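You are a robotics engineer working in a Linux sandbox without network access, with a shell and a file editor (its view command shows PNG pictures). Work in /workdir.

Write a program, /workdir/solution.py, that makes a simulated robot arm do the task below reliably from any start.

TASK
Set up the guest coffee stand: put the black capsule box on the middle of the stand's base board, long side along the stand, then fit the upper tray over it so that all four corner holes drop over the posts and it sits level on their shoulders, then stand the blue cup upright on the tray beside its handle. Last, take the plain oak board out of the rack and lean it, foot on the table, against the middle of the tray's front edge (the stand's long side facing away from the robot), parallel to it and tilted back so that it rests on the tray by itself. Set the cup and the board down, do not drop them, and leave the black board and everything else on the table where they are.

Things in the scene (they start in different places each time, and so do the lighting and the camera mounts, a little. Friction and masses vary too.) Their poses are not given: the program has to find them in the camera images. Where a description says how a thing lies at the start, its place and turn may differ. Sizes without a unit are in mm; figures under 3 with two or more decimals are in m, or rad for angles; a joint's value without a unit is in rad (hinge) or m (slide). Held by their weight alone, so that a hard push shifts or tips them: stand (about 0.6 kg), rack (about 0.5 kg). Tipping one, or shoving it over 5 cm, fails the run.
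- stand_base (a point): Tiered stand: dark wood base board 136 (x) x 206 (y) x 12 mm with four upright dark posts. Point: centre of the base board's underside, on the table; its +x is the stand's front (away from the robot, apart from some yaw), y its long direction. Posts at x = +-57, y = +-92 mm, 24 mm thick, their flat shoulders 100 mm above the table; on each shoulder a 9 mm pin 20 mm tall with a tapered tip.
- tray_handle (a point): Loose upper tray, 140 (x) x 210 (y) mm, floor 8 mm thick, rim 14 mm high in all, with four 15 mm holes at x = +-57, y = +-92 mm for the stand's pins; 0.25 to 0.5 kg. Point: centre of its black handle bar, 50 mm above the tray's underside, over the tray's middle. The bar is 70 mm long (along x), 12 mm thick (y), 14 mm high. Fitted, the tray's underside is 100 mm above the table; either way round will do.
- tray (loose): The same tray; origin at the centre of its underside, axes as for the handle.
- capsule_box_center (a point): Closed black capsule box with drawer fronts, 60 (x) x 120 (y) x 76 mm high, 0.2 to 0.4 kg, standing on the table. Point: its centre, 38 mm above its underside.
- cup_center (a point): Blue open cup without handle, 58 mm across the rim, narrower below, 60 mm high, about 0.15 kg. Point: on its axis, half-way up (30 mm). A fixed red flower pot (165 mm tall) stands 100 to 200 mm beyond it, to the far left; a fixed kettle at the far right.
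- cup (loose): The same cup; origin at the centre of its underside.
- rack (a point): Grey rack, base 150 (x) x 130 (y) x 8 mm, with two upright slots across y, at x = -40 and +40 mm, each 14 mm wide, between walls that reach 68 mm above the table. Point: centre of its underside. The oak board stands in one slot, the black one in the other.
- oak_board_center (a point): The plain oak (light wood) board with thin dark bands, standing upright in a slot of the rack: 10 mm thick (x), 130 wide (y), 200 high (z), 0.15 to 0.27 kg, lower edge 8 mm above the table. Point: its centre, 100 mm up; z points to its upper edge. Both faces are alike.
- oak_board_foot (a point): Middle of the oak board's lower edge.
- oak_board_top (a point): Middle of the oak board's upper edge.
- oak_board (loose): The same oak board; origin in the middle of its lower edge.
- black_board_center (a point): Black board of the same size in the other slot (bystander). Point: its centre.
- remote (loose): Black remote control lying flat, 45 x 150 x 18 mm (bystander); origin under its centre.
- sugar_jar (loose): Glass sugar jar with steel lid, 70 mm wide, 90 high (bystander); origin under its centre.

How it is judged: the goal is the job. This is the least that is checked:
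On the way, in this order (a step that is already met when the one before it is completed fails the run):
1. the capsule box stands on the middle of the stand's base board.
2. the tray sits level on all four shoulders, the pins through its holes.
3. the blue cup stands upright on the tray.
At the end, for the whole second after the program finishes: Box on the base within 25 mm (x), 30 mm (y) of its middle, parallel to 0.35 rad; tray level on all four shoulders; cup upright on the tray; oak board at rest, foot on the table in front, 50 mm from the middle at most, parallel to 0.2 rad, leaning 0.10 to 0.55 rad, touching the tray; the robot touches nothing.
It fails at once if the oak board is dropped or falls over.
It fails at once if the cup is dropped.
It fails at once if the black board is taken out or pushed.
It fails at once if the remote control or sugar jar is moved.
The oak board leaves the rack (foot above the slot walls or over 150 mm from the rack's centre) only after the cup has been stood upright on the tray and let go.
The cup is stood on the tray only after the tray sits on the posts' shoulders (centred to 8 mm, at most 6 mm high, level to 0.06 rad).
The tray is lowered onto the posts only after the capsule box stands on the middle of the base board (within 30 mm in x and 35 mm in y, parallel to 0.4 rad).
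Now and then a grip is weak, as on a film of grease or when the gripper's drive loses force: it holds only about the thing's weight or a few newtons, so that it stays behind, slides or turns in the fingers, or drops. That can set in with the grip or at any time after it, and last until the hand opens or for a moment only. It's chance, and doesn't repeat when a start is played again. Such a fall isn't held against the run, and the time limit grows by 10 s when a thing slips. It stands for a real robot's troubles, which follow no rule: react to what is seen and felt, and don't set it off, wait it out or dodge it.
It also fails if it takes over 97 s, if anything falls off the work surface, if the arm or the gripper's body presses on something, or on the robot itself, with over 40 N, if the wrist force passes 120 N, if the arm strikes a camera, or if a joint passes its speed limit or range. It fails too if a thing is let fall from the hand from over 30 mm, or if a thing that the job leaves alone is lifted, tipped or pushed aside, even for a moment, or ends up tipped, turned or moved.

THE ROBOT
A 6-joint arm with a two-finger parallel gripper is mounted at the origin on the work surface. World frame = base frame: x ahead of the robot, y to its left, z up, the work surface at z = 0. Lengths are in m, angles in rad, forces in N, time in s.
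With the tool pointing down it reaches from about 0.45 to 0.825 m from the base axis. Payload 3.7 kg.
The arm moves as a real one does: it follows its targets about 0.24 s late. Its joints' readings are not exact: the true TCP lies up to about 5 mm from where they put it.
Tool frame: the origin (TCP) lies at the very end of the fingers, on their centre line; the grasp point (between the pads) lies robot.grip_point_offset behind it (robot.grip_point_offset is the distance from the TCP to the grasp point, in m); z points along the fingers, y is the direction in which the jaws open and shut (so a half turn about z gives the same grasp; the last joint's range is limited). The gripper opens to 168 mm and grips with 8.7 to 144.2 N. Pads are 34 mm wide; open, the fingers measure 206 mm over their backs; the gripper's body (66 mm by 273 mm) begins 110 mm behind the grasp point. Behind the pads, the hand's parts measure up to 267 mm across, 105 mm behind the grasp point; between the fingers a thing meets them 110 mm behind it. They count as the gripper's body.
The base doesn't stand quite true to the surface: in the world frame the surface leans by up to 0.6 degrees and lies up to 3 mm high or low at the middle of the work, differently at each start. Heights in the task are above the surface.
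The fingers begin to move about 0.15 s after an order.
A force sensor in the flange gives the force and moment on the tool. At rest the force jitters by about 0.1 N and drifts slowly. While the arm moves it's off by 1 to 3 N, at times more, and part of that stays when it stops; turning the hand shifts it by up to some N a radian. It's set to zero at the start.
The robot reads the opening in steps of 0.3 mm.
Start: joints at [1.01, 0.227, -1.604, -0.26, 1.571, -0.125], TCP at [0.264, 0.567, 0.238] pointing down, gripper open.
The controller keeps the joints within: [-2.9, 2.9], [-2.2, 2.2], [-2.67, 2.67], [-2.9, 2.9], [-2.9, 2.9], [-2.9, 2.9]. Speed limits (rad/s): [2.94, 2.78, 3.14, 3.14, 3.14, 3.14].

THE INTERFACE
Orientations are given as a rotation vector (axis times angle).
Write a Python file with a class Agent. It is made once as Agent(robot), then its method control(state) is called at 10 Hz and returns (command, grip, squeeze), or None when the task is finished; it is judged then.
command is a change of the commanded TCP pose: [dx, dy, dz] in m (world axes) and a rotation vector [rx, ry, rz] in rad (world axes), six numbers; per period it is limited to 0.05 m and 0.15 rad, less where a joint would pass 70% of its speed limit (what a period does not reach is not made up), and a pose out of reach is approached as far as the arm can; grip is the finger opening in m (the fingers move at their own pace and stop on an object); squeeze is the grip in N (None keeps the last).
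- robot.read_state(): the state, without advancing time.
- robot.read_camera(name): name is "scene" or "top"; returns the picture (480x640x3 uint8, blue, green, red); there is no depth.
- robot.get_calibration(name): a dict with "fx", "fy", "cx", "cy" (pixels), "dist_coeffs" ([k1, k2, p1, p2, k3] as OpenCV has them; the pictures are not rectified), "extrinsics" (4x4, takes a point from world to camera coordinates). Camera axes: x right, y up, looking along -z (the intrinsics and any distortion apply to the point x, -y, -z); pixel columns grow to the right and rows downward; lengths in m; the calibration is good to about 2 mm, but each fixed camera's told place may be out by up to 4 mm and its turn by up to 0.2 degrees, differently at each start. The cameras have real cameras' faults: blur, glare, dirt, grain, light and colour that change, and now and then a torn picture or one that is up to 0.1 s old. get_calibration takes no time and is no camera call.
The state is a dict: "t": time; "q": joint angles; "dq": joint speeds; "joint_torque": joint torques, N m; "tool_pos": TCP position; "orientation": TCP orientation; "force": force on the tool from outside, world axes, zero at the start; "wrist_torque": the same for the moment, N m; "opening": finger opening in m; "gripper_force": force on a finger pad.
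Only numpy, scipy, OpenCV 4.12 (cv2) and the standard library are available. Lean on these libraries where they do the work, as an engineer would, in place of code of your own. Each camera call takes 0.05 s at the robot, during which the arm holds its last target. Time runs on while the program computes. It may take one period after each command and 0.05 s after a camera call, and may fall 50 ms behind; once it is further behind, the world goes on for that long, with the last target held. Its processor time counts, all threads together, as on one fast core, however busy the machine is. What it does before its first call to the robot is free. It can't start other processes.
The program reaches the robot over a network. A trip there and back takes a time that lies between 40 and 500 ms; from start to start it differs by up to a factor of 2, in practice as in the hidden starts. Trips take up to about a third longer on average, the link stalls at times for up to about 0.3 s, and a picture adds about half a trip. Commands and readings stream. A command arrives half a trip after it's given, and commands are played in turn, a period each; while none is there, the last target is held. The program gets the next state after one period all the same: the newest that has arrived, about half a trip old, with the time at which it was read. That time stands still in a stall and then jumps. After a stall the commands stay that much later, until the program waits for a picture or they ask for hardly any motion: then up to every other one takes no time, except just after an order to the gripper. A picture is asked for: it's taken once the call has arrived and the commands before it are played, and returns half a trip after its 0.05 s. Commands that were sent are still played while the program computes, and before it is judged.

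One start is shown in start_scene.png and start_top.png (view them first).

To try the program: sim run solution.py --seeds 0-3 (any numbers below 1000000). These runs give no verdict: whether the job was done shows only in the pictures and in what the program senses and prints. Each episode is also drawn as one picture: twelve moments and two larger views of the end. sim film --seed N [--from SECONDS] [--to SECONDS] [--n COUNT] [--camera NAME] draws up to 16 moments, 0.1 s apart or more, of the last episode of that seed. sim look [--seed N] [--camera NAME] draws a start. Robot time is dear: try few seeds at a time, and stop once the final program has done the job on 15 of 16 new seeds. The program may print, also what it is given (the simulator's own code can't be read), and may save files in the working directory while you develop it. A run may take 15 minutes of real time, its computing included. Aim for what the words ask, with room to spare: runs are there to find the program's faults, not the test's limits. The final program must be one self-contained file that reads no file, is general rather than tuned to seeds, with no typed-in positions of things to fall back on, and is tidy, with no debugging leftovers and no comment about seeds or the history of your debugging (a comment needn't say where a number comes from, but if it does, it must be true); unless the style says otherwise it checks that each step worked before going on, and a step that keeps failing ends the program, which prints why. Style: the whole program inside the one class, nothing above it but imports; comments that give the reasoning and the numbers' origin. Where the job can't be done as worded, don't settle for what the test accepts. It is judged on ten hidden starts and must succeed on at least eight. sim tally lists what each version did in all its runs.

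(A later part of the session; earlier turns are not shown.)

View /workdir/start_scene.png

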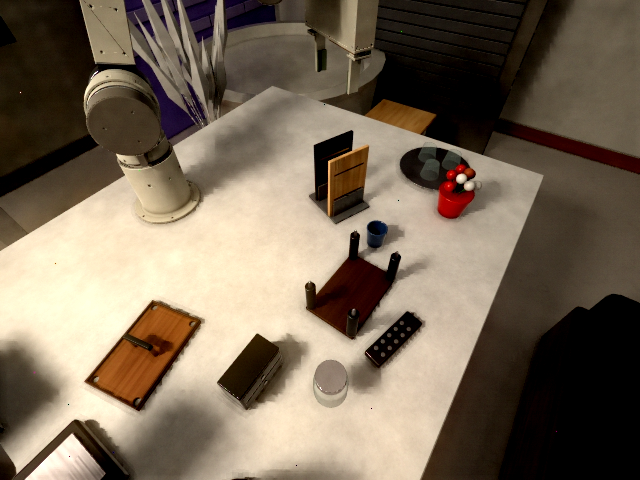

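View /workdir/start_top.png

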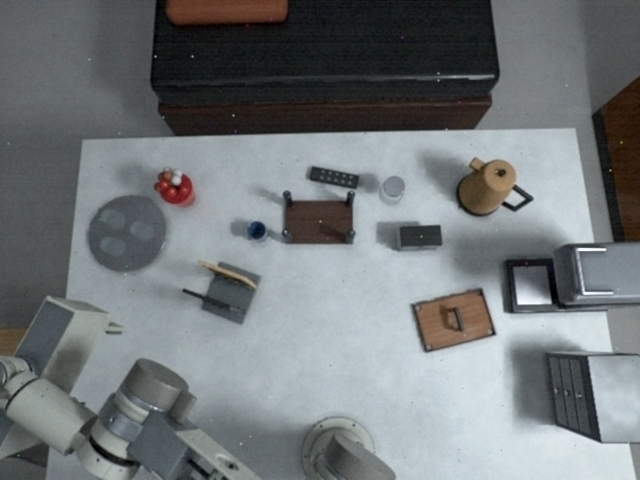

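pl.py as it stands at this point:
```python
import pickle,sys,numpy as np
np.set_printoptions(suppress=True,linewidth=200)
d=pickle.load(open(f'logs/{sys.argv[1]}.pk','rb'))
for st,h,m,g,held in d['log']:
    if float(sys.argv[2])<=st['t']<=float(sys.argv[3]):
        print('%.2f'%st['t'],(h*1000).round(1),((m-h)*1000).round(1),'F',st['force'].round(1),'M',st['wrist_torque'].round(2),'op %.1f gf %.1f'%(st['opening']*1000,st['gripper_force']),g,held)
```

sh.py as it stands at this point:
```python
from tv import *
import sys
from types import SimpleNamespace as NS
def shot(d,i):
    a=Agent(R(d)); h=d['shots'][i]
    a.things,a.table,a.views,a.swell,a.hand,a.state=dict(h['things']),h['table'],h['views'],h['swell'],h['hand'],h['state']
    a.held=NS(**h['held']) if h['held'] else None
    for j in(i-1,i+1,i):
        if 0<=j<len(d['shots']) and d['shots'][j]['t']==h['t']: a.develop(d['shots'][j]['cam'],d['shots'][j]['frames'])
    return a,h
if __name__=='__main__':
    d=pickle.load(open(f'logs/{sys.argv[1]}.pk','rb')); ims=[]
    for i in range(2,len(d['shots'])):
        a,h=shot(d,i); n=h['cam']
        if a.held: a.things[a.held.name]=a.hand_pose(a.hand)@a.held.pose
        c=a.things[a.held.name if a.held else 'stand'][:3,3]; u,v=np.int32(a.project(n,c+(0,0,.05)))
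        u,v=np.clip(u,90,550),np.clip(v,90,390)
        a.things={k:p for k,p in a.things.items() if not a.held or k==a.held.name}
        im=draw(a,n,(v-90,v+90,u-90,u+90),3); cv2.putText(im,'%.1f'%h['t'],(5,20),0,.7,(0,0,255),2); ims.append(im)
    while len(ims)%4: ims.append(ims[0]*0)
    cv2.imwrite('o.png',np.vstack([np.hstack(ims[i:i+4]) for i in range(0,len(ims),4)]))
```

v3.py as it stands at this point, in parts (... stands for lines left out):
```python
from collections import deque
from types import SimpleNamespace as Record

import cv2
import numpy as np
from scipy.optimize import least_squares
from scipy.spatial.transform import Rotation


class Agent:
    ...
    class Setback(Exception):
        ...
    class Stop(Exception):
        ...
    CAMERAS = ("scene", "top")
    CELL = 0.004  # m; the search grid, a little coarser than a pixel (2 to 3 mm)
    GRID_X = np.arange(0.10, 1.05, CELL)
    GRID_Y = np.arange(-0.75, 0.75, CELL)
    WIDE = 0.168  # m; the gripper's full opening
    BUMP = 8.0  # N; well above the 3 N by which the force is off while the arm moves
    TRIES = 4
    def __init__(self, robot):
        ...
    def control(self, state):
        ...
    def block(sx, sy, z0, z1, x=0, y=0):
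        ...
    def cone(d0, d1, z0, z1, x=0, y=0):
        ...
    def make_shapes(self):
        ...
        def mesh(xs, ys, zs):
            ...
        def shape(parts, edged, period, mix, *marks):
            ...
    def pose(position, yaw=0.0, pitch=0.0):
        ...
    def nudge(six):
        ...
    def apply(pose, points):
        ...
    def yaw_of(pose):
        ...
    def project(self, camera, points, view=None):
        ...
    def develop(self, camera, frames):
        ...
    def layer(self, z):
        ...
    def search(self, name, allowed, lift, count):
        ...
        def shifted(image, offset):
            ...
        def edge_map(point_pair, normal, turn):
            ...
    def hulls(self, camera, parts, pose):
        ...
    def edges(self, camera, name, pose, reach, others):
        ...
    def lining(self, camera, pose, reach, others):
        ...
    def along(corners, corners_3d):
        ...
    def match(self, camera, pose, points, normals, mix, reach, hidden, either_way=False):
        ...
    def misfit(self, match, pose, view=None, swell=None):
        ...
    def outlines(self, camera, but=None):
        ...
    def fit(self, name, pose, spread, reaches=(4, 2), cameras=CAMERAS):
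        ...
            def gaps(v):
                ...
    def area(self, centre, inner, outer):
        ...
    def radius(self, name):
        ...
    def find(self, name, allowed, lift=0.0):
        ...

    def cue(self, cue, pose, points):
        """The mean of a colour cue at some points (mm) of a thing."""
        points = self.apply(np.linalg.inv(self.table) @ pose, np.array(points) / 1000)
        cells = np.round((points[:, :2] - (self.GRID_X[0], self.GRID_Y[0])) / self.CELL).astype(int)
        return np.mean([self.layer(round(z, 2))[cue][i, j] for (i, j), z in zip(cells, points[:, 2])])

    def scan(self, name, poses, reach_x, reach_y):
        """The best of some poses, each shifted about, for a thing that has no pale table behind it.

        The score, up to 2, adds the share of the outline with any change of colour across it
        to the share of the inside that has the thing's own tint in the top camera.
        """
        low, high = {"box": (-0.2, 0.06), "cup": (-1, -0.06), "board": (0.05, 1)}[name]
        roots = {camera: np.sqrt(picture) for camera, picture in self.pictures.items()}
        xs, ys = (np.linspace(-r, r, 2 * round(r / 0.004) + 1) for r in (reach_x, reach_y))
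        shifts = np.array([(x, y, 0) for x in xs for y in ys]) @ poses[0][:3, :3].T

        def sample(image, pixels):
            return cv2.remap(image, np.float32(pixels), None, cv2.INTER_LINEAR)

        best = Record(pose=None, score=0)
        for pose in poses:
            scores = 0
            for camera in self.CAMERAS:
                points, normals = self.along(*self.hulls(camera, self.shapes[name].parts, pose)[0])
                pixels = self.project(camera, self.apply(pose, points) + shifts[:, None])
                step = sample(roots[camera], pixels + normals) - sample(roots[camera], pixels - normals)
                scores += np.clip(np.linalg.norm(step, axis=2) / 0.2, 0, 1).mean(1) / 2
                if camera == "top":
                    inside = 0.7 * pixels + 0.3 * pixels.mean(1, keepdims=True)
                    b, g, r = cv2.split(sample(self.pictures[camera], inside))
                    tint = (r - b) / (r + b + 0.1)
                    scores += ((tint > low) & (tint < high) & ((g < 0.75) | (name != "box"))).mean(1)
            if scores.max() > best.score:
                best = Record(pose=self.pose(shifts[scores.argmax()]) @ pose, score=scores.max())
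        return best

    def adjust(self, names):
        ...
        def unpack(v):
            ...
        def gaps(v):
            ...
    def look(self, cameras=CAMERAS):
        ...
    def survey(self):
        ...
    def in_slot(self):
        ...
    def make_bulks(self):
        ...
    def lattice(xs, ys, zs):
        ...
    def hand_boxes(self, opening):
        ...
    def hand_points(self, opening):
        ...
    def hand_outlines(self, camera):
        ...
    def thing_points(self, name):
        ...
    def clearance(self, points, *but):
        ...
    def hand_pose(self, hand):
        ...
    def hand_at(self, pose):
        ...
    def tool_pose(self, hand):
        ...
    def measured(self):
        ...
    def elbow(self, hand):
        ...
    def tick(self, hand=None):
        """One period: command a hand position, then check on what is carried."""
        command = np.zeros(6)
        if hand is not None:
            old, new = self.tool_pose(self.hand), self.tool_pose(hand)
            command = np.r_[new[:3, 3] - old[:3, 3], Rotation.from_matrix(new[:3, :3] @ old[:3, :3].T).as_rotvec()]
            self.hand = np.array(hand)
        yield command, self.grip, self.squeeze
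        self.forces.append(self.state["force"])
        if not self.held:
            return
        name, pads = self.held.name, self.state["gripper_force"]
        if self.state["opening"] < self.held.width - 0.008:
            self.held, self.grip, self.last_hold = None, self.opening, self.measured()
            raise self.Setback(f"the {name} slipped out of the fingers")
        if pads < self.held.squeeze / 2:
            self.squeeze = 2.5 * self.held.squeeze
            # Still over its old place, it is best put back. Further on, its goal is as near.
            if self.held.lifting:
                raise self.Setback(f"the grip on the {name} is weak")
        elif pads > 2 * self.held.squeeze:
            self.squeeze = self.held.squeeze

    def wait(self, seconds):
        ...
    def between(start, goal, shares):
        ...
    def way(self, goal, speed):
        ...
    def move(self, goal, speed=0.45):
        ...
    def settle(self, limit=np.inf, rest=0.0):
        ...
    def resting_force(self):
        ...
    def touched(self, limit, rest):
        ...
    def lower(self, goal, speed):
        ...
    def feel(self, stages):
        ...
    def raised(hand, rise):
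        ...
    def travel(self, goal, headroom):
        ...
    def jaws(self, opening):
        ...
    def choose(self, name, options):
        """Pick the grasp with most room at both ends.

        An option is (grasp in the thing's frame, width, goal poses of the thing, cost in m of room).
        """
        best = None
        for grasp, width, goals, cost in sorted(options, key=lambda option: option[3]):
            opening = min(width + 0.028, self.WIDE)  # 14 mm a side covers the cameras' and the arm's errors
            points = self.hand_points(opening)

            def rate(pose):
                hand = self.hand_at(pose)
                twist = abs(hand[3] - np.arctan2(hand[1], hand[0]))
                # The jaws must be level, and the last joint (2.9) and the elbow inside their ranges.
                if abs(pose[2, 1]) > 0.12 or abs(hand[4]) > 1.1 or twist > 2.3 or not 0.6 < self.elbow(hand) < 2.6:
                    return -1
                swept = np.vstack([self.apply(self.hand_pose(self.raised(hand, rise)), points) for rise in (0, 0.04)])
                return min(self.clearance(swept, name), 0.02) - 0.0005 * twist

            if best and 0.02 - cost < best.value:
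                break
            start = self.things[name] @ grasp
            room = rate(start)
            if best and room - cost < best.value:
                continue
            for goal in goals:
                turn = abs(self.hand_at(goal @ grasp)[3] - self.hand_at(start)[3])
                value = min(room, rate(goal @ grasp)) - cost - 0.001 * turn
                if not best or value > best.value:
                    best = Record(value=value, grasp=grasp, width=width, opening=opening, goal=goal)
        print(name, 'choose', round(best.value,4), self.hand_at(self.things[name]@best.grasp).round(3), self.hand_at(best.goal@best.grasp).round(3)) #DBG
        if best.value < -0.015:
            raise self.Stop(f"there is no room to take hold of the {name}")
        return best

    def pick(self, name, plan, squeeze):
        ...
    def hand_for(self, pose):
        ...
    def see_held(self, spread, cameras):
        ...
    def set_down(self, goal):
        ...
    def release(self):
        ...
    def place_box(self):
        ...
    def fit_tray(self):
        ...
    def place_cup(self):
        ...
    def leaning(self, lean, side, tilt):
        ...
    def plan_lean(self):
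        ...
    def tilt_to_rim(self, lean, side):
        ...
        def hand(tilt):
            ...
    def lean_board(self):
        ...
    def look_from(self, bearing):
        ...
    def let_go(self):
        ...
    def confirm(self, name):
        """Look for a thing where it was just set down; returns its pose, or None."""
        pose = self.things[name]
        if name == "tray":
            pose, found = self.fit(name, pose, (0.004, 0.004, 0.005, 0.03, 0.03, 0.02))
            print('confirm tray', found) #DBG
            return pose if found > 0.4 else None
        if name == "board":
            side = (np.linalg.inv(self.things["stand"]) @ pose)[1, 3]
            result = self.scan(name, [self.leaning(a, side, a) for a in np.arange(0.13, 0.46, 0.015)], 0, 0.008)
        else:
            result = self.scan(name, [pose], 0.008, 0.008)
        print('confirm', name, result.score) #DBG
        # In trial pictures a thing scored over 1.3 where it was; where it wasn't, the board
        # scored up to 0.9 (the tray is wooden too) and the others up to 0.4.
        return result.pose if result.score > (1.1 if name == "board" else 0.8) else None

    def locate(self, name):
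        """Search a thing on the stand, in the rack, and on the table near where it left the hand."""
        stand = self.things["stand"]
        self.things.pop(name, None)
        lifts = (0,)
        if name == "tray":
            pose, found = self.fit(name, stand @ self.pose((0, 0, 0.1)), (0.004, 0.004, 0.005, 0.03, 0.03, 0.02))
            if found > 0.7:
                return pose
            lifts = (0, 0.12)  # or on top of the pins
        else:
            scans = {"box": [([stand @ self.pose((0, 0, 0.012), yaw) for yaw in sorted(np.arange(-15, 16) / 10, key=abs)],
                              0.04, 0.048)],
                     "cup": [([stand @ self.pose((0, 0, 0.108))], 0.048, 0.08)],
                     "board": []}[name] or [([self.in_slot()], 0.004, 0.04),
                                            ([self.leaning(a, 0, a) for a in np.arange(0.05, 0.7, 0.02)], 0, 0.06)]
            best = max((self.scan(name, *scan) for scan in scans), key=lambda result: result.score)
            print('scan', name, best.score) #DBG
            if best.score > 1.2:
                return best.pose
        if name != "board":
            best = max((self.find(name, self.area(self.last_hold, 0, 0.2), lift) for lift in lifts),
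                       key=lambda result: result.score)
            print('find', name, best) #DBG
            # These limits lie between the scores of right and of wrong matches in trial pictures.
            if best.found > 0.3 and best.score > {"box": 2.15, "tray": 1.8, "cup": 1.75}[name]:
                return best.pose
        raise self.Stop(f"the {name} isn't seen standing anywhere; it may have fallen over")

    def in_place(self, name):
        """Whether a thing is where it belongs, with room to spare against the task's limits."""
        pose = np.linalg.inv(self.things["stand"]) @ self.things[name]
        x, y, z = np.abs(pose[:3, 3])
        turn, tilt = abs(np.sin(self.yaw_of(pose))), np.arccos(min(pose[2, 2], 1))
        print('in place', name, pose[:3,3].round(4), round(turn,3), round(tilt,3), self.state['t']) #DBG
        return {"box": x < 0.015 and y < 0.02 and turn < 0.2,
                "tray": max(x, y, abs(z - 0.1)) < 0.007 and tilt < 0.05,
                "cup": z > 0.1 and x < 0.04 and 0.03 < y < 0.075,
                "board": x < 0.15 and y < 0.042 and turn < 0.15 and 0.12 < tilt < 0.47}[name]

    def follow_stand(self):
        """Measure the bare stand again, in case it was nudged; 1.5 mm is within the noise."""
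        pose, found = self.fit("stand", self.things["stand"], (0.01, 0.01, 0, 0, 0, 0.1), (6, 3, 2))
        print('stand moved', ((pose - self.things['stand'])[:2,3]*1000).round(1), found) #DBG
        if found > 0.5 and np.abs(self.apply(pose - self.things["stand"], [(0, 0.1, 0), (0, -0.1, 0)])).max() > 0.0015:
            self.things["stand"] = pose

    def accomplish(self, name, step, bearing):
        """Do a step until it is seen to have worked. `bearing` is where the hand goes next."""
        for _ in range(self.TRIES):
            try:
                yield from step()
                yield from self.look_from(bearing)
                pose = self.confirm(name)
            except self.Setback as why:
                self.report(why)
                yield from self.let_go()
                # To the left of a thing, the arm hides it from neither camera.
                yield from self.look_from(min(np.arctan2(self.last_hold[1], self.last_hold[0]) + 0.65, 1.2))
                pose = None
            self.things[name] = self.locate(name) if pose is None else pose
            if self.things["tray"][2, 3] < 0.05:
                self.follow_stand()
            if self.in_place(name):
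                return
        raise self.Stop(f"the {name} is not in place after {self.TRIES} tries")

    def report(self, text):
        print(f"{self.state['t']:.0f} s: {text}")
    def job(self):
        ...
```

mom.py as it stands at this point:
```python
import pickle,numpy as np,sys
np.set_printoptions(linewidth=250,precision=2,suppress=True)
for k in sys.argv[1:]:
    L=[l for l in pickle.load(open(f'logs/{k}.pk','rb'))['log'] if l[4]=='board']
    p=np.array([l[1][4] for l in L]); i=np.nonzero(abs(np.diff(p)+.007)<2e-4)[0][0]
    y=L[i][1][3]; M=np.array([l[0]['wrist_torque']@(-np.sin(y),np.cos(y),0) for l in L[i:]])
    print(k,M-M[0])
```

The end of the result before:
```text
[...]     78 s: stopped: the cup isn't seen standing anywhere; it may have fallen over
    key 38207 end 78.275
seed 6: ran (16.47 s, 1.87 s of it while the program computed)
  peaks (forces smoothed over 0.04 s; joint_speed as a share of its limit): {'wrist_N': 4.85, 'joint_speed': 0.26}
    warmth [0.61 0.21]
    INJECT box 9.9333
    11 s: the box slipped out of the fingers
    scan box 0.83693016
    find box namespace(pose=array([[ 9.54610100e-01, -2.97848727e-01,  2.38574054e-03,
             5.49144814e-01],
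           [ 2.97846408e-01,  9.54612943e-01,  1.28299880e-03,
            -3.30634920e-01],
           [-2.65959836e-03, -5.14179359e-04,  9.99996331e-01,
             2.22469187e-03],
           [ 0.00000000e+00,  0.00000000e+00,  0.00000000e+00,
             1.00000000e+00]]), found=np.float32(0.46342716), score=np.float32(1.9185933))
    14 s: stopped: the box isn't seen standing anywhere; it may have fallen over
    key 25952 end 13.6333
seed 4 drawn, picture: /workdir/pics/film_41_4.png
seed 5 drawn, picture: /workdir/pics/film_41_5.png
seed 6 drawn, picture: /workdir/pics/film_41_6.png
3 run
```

```bash
cd /workdir; python3 - <<'E'
import cv2,numpy as np
ims=[cv2.imread(f'/workdir/pics/film_41_{i}.png')[675:] for i in (4,5,6)]
cv2.imwrite('/workdir/o.png',np.vstack(ims))
E
python3 pl.py 38207 49.8 51.5 | cut -c1-160; sim tally | tail -2
```

View /workdir/o.png

```text
49.85 [ 438.7 -303.    44.8 -262.4    4.7] [ 0.2  0.2  0.7  0.  -1.3] F [ 2.4 -0.5  2.8] M [ 0.16 -0.23  0.12] op 11.9 gf 45.0 0.0 None
49.95 [ 438.7 -303.    49.  -262.4    4.7] [ 0.2  0.2 -3.6  0.2 -1.3] F [ 1.8 -0.2  2.5] M [ 0.45 -0.08  0.01] op 11.9 gf 45.0 0.0 tray
50.06 [ 438.7 -303.    61.2 -262.4    4.7] [  0.2   0.2 -15.8   0.2  -1.3] F [ 2.4 -0.6  2.5] M [ 0.37 -0.26 -0.14] op 11.9 gf 26.1 0.0 tray
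50.15 [ 438.7 -303.    80.3 -262.4    4.7] [  0.2   0.2 -34.9   0.2  -1.3] F [ 2.8 -0.7  2.4] M [ 0.28 -0.35 -0.14] op 11.9 gf 24.3 0.0 tray
50.25 [ 438.7 -303.   104.3 -262.4    4.7] [ -0.2   0.6 -58.9   0.2   0.1] F [ 3.5 -3.  -1.1] M [-0.33 -0.48 -0.08] op 11.9 gf 24.3 0.0 tray
50.34 [ 438.7 -303.   130.9 -262.4    4.7] [ -1.8   2.  -83.8   0.2   5.5] F [ 2.6 -1.2 -4.9] M [-0.18 -0.2  -0.11] op 11.9 gf 24.3 0.0 tray
50.45 [ 438.7 -303.   157.5 -262.4    4.7] [  -1.8    2.1 -100.1    0.2    6.3] F [ 2.8 -0.6 -4.7] M [ 0.09 -0.25 -0.1 ] op 11.9 gf 24.3 0.0 tray
50.56 [ 438.7 -303.   157.5 -262.4    4.7] [ -1.    1.3 -82.1   0.2   4.8] F [ 3.  -1.1 -2.5] M [-0.16 -0.23 -0.09] op 4.3 gf 0.0 0.0 tray
50.64 [ 438.7 -303.   164.3 -262.4    4.7] [ -0.2   0.6 -70.9   0.2   2.9] F [ 1.9 -0.7 -0.5] M [-0.12 -0.21 -0.09] op 0.6 gf 0.0 0.04 None
50.76 [ 438.7 -303.   183.1 -262.4    4.7] [  0.8  -0.3 -60.8   0.2  -0.2] F [ 3.3 -1.4  0.1] M [-0.13 -0.2  -0.08] op 0.6 gf 0.0 0.04 None
50.86 [ 438.7 -303.   208.7 -262.4    4.7] [  2.1  -1.6 -64.3   0.2  -7.8] F [ 3.6 -2.1  3.8] M [-0.17 -0.23 -0.08] op 0.6 gf 0.0 0.04 None
50.96 [ 438.7 -303.   234.4 -262.4    4.7] [  1.4  -1.  -78.9   0.2  -6.8] F [ 3.1 -1.6  0.8] M [-0.13 -0.19 -0.08] op 3.0 gf 0.0 0.04 None
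51.06 [ 438.7 -303.   253.1 -262.4    4.7] [ -0.1   0.5 -89.2   0.2   0.1] F [ 2.5 -1.8 -2.6] M [-0.13 -0.21 -0.11] op 16.1 gf 0.0 0.04 None
51.16 [ 438.7 -303.   260.  -262.4    4.7] [ -0.4   0.8 -80.8   0.2   3.2] F [ 2.1 -1.7 -2. ] M [-0.15 -0.17 -0.06] op 31.3 gf 0.0 0.04 None
51.25 [ 442.1 -299.2  260.  -257.9    4.6] [ -3.2  -3.6 -60.7  -4.3   1.7] F [ 1.9 -1.4 -0.5] M [-0.13 -0.2  -0.09] op 38.6 gf 0.0 0.04 None
51.36 [ 452.  -287.8  260.  -244.7    4.4] [-12.2 -15.7 -35.1 -17.5  -2.1] F [ 2.7 -1.2  0.1] M [-0.15 -0.2  -0.08] op 39.8 gf 0.0 0.04 None
51.45 [ 467.1 -269.   260.  -223.6    4.1] [-27.1 -34.8 -17.7 -38.7  -4.6] F [ 2.2 -0.9  1.3] M [-0.12 -0.19 -0.09] op 40.1 gf 0.0 0.04 None
version 7, dev.py: 3 runs, on seeds 4-6; peak wrist force 28 N, highest fall 152 mm, largest shift of a thing to be left alone 0 mm
The program as it stands hasn't run.
```

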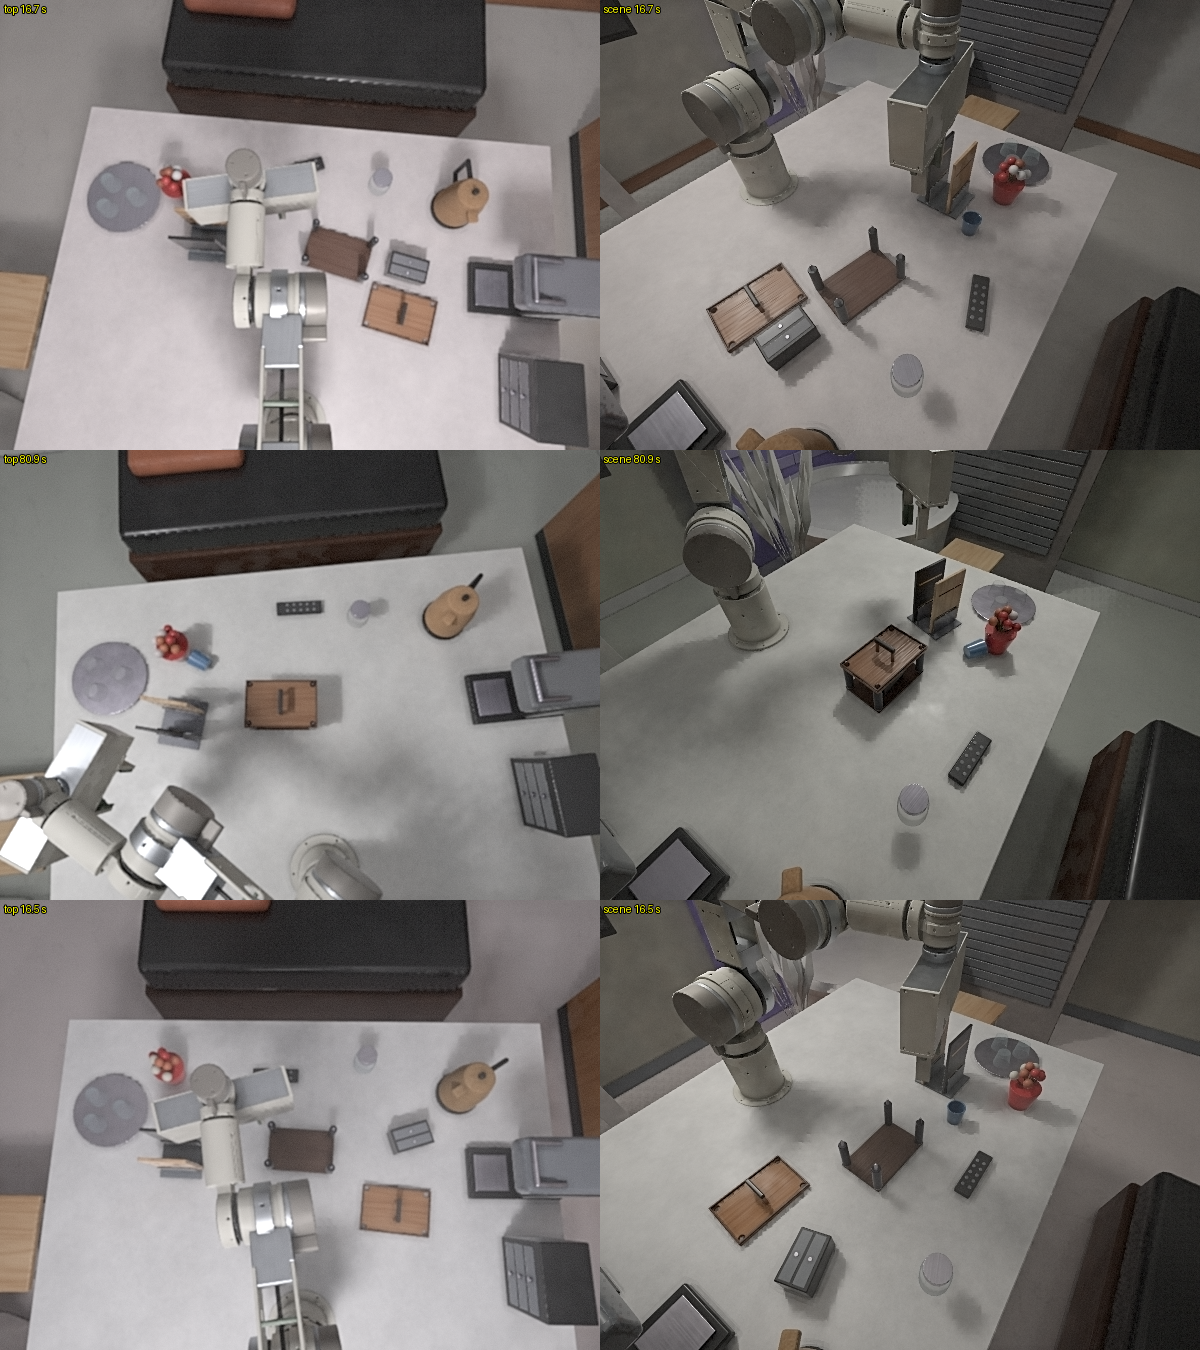

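```bash
cd /workdir; python3 - <<'E'
s=open('v3.py').read()
def rep(a,b,n=1):
    global s
    assert s.count(a)>=1,a
    s=s.replace(a,b)
def cut(a,b,new):
    global s
    i=s.index(a); j=s.index(b,i); s=s[:i]+new+s[j:]
rep("def scan(self, name, poses, reach_x, reach_y):","def scan(self, name, poses, frame, reach_x, reach_y):")
rep('"""The best of some poses, each shifted about, for a thing that has no pale table behind it.','"""The best of some poses, each shifted along a frame\'s x and y, whatever is behind the thing.')
rep("@ poses[0][:3, :3].T","@ frame[:3, :3].T")
rep("np.arange(0.13, 0.46, 0.015)], 0, 0.008)","np.arange(0.13, 0.46, 0.015)], stand, 0, 0.008)")
rep("self.scan(name, [pose], 0.008, 0.008)","self.scan(name, [pose], stand, 0.008, 0.008)")
rep('''        pose = self.things[name]
        if name == "tray":''','''        pose, stand = self.things[name], self.things["stand"]
        if name == "tray":''')
rep('side = (np.linalg.inv(self.things["stand"]) @ pose)[1, 3]','side = (np.linalg.inv(stand) @ pose)[1, 3]')
rep("if pads < self.held.squeeze / 2:","if pads < 0.7 * self.held.squeeze:  # a sound grip reads within a few percent")
cut("    def locate(","    def in_place",'''    def toppled(self, name, place, yaws):
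        """Poses of the box or the cup on its side, with its middle over a place."""
        # The cup's axis then slopes by its taper, 7 mm in 60.
        height, pitch, middle = {"box": (0.03, np.pi / 2, 0.038), "cup": (0.0253, np.pi / 2 - 0.116, 0.03)}[name]
        return [place @ self.pose((0, 0, height), yaw, pitch) @ self.pose((0, 0, -middle)) for yaw in yaws]

    def locate_board(self):
        rack, stand = self.things["emptied rack"], self.things["stand"]
        results = [self.scan("board", [self.in_slot()], rack, 0.004, 0.04),
                   self.scan("board", [self.leaning(a, 0, a) for a in np.arange(0.05, 0.7, 0.02)], stand, 0, 0.06)]
        best = max(results, key=lambda result: result.score)
        print('scan board', [r.score for r in results]) #DBG
        return best.pose if best.score > 1.2 else None

    def locate_tray(self):
        pose, found = self.fit("tray", self.things["stand"] @ self.pose((0, 0, 0.1)), self.SEATED)
        if found > 0.7:
            return pose
        # On the table, or on top of the pins.
        best = max((self.find("tray", self.area(self.last_hold, 0, 0.2), lift) for lift in (0, 0.12)),
                   key=lambda result: result.score)
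        print('find tray', found, best.found, best.score) #DBG
        return best.pose if best.score > 1.8 else None

    def locate_small(self, name):
        """The box or the cup, upright or on its side, on the stand or on the table."""
        stand = self.things["stand"]
        turns = np.arange(-16, 16) * np.pi / 32
        lift, upright, lying = (0.012, turns, turns) if name == "box" else (0.108, [0], 2 * turns)
        if np.hypot(*(self.last_hold[:2] - stand[:2, 3])) < 0.2:
            place = stand @ self.pose((0, 0, lift))
            poses = [place @ self.pose((0, 0, 0), yaw) for yaw in upright] + self.toppled(name, place, lying)
            best = self.scan(name, poses, stand, 0.036, 0.048 if name == "box" else 0.072)
            print('scan', name, best.score, best.pose[2,2]) #DBG
            if best.score > 1.25:
                return best.pose
        # Even for a toppled thing, the best match of an upright one lies close by.
        best = self.find(name, self.area(self.last_hold, 0, 0.2))
        if best.pose is None:
            return None
        results = [(best.pose, best.found)]
        for yaws in np.split(lying, 2):
            near = self.scan(name, self.toppled(name, best.pose, yaws), self.table, 0.028, 0.028)
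            results.append(self.fit(name, near.pose, (0, 0.01, 0.01, 0.1, 0, 0)))
        print('find', name, best.score, [(r[0][:3,3].round(3), r[0][:3,2].round(2), r[1], self.scan(name, [r[0]], self.table, 0, 0).score) for r in results]) #DBG
        scores = [self.scan(name, [pose], self.table, 0, 0).score + found for pose, found in results]
        return results[np.argmax(scores)][0] if max(scores) > 1.5 else None

    def locate(self, name):
        """Find a thing anew. The limits lie between right and wrong matches in trial pictures."""
        self.things.pop(name, None)
        pose = self.locate_board() if name == "board" else self.locate_tray() if name == "tray" else self.locate_small(name)
        if pose is None:
            raise self.Stop(f"the {name} isn't found in any pose from which it could be picked up")
        # The box's top looks like its underside, but it will have toppled away from where it fell.
        if name == "box" and pose[2, 2] < 0.5 and (self.apply(pose, (0, 0, 0.038)) - self.last_hold[:3]) @ pose[:3, 2] < 0:
            pose = pose @ self.nudge((0, 0, 0.076, np.pi, 0, 0))
        return pose

    def stand_up(self, name):
        """Turn the toppled box or cup upright, on the nearest free spot of the table.

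        It is set on its lower edge, 0.3 rad from upright (both balance at 0.67), and settles
        from there. That way the hand tilts by only about 0.6 rad at either end.
        """
        edge, middle, width, radius = {"box": (0.03, 0.038, 0.12, 67), "cup": (0.022, 0.032, 0.054, 40)}[name]
        x, y, _ = self.apply(self.things[name], (0, 0, middle))
        room = self.lattice((-radius, radius), (-radius, radius), (0, 80))
        steps = np.arange(-4, 5) * 0.04
        # Ties go to the middle of the table, away from the machines at its end.
        spots = sorted(((x + dx, y + dy, 0) for dx in steps for dy in steps if 0.5 < np.hypot(x + dx, y + dy) < 0.72),
                       key=lambda spot: np.hypot(spot[0] - x, spot[1] - y) + 0.6 * abs(spot[1]))
        free = (spot for spot in spots if self.clearance(room + spot, name) > 0.015)
        goals = [self.table @ self.pose(spot, yaw) @ self.pose((edge, 0, 0), 0, 0.3) @ self.pose((-edge, 0, 0))
                 for spot in islice(free, 2) for yaw in np.arange(8) * np.pi / 4]
        plan = self.choose(name, [(self.pose((0, 0, middle), 0, pitch) @ self.pose((0, 0, 0), flip), width, goals, 0)
                                  for pitch in (-0.85, -0.95, -1.05) for flip in (0, np.pi)])
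        yield from self.pick(name, plan, 40)
        yield from self.travel(self.hand_for(plan.goal), 0.05)
        yield from self.set_down(plan.goal)
        yield from self.release()

''')
rep("self.fit(name, pose, (0.004, 0.004, 0.005, 0.03, 0.03, 0.02))","self.fit(name, pose, self.SEATED)")
rep("    TRIES = 4\n","    SEATED = (0.004, 0.004, 0.005, 0.03, 0.03, 0.02)  # m and rad; the tray's play on the pins\n    TRIES = 5\n")
rep("from collections import deque\n","from collections import deque\nfrom itertools import islice\n")
rep('''y < 0.02 and turn < 0.2,''','''y < 0.02 and turn < 0.2 and tilt < 0.1,''')
rep('''0.03 < y < 0.075,''','''0.03 < y < 0.075 and tilt < 0.1,''')
rep('''                # The jaws must be level, and the last joint (2.9) and the elbow inside their ranges.
                if abs(pose[2, 1]) > 0.12 or abs(hand[4]) > 1.1 or twist > 2.3 or not 0.6 < self.elbow(hand) < 2.6:
''','''                inward = -pose[:2, 2] @ hand[:2] / np.hypot(*hand[:2])
                # The last joint (2.9) and the elbow keep inside their ranges, and the hand doesn't
                # lean far towards the base, which would bring the forearm down to the table.
                if twist > 2.3 or inward > 0.53 or not 0.6 < self.elbow(hand) < 2.62:
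''')
rep("        if best.value < -0.015:","        if not best or best.value < -0.015:")
rep("        print(name, 'choose'","        if best: print(name, 'choose'")
cut("    def accomplish","            self.things[name] = self.locate",'''    def accomplish(self, name, step, bearing):
        """Do a step until it is seen to have worked. `bearing` is where the hand goes next."""
        for _ in range(self.TRIES):
            try:
                if self.things[name][2, 2] < 0.5:
                    yield from self.stand_up(name)
                    raise self.Setback(f"the {name} had toppled and was stood up again")
                yield from step()
                yield from self.look_from(bearing)
                pose = self.confirm(name)
            except self.Setback as why:
                self.report(why)
                yield from self.let_go()
                # To the left of a thing, the arm hides it from neither camera.
                yield from self.look_from(min(np.arctan2(self.last_hold[1], self.last_hold[0]) + 0.65, 1.2))
                pose = None
''')
open('v3.py','w').write(s)
E
cat > ver3.py <<'E'
from sh import *
import io,contextlib
ims=[]
for k,i,name in(('15241',3,'box'),('38207',3,'box'),('25952',3,'box'),('38207',-1,'cup'),('81302',9,'cup'),('60449',9,'cup'),('9879',7,'cup'),('2472',1,'box'),('2472',7,'cup'),('7602',1,'box')):
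    d=pickle.load(open(f'logs/{k}.pk','rb')); i%=len(d['shots']); a,h=shot(d,i)
    if i==1:
        a.survey=None; b,_=shot(d,3); a.things,a.table,a.views,a.swell=b.things,b.table,b.views,b.swell
    L=[l for l in d['log'] if l[4]==name]; t=[l for l in L if l[0]['t']<h['t']] ; a.last_hold=(t[-1] if t else L[0])[2]
    t=time.process_time()
    try: p=a.locate(name); a.things[name]=p; print(k,p[:3,3].round(3),p[:3,2].round(2),time.process_time()-t)
    except a.Stop as e: print(e); continue
    if p[2,2]<.5:
        try: a.forces.append(np.zeros(3)); next(a.stand_up(name))
        except a.Stop as e: print(e)
    a.things={name:p}
    for n in a.CAMERAS:
        u,v=np.int32(a.project(n,p[:3,3])); ims.append(draw(a,n,(v-40,v+40,u-40,u+40),4))
while len(ims)%4: ims.append(ims[0]*0)
cv2.imwrite('o.png',np.vstack([np.hstack(ims[i:i+4]) for i in range(0,len(ims),4)]))
E
M=v3 python3 ver3.py | sed 's/array//g;s/np.float..//g'
```

View /workdir/o.png

```text
scan box 0.8362752 0.9999835231977635
find box 2.0612943 [(([ 0.517, -0.316,  0.003]), ([0.01, 0.  , 1.  ]), (0.37426263), (1.5423764)), (([ 0.449, -0.304,  0.033]), ([ 0.98, -0.19, -0.01]), (0.96378875), (1.9858956)), (([ 0.449, -0.304,  0.033]), ([ 0.98, -0.19, -0.01]), (0.97765285), (1.9867232))]
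15241 [ 0.523 -0.318  0.033] [-0.98  0.19  0.01] 0.625201422
box choose 0.0007 [ 0.486 -0.311  0.033 -0.189 -0.515] [ 0.526 -0.324  0.048  1.571  0.751]
find box 2.237513 [(([ 0.554, -0.297, -0.003]), ([ 0.  , -0.01,  1.  ]), (0.5435038), (1.7878509)), (([ 0.512, -0.298,  0.028]), ([ 1., -0., -0.]), (0.6171924), (1.781932)), (([ 0.512, -0.298,  0.028]), ([ 1.,  0., -0.]), (0.62557465), (1.7802457))]
38207 [ 0.588 -0.298  0.027] [-1. -0.  0.] 0.23054697299999982
box choose 0.0089 [ 0.55  -0.298  0.027  0.003 -0.618] [ 0.621 -0.227  0.043  0.785  0.648]
find box 1.9185933 [(([ 0.549, -0.331,  0.002]), ([0., 0., 1.]), (0.46342716), (1.5945773)), (([ 0.523, -0.344,  0.032]), ([ 0.95,  0.3 , -0.  ]), (0.75897133), (1.9698687)), (([ 0.523, -0.344,  0.032]), ([ 0.95,  0.3 , -0.  ]), (0.7636261), (1.9693947))]
25952 [ 0.595 -0.322  0.032] [-0.95 -0.3   0.  ] 0.2433991740000001
box choose 0.0189 [ 0.559 -0.333  0.032  0.305 -0.718] [ 0.55  -0.302  0.047  0.785  0.553]
scan cup 0.6245369 0.11195372013231146
find cup 1.4887254 [(([0.654, 0.315, 0.001]), ([ 0.  , -0.01,  1.  ]), (0.28183407), (1.511575)), (([0.676, 0.357, 0.023]), ([-0.39, -0.92,  0.11]), (0.43124437), (1.6971629)), (([0.644, 0.3  , 0.022]), ([0.57, 0.82, 0.12]), (0.43904635), (1.738221))]
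38207 [0.644 0.3   0.022] [0.57 0.82 0.12] 0.29890480399999975
cup choose -0.041 [0.662 0.327 0.026 0.965 0.401] [ 0.662  0.257  0.038  1.571 -0.756]
there is no room to take hold of the cup
find cup 2.7213023 [(([0.629, 0.31 , 0.001]), ([ 0.01, -0.  ,  1.  ]), (0.61299133), (1.6647432)), (([0.62 , 0.356, 0.022]), ([ 0.36, -0.93,  0.11]), (0.39794886), (1.3704981)), (([0.64 , 0.288, 0.023]), ([-0.33,  0.94,  0.12]), (0.44141343), (1.428276))]
81302 [0.629 0.31  0.001] [ 0.01 -0.    1.  ] 0.16021916399999991
find cup 2.766756 [(([0.628, 0.305, 0.003]), ([ 0.  , -0.01,  1.  ]), (0.63128144), (1.9134922)), (([0.625, 0.347, 0.024]), ([ 0.04, -0.99,  0.11]), (0.3815372), (1.4589438)), (([0.638, 0.283, 0.025]), ([-0.33,  0.93,  0.12]), (0.50692666), (1.6475856))]
60449 [0.628 0.305 0.003] [ 0.   -0.01  1.  ] 0.12082962099999994
find cup 2.4456449 [(([ 0.681,  0.169, -0.002]), ([0., 0., 1.]), (0.61911917), (1.8111784)), (([0.67 , 0.202, 0.019]), ([ 0.68, -0.72,  0.12]), (0.26838967), (1.4479154)), (([0.661, 0.161, 0.02 ]), ([0.91, 0.4 , 0.11]), (0.2648575), (1.5244242))]
9879 [ 0.681  0.169 -0.002] [0. 0. 1.] 0.13698038099999987
find box 2.8211446 [(([ 0.573, -0.318,  0.001]), ([-0.,  0.,  1.]), (0.73460114), (1.8146856)), (([ 0.536, -0.313,  0.031]), ([ 0.98, -0.18,  0.01]), (0.43805185), (1.60444)), (([ 0.536, -0.313,  0.031]), ([ 0.99, -0.17,  0.01]), (0.44091955), (1.6093347))]
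2472 [ 0.573 -0.318  0.001] [-0.  0.  1.] 0.2382845119999999
find cup 2.5939767 [(([ 0.557,  0.188, -0.001]), ([-0.,  0.,  1.]), (0.53921986), (1.8763177)), (([0.54 , 0.219, 0.02 ]), ([ 0.71, -0.7 ,  0.12]), (0.30170846), (1.6501174)), (([0.58 , 0.161, 0.021]), ([-0.53,  0.84,  0.11]), (0.36620772), (1.6220394))]
2472 [ 0.557  0.188 -0.001] [-0.  0.  1.] 0.11709901
find box 2.7405171 [(([ 0.56 , -0.364,  0.002]), ([-0.,  0.,  1.]), (0.66780686), (1.7740166)), (([ 0.523, -0.355,  0.032]), ([ 0.95, -0.3 ,  0.  ]), (0.45117015), (1.6296303)), (([ 0.515, -0.355,  0.032]), ([ 0.97, -0.23,  0.  ]), (0.4312825), (1.67291))]
7602 [ 0.56  -0.364  0.002] [-0.  0.  1.] 0.24364216800000005
```

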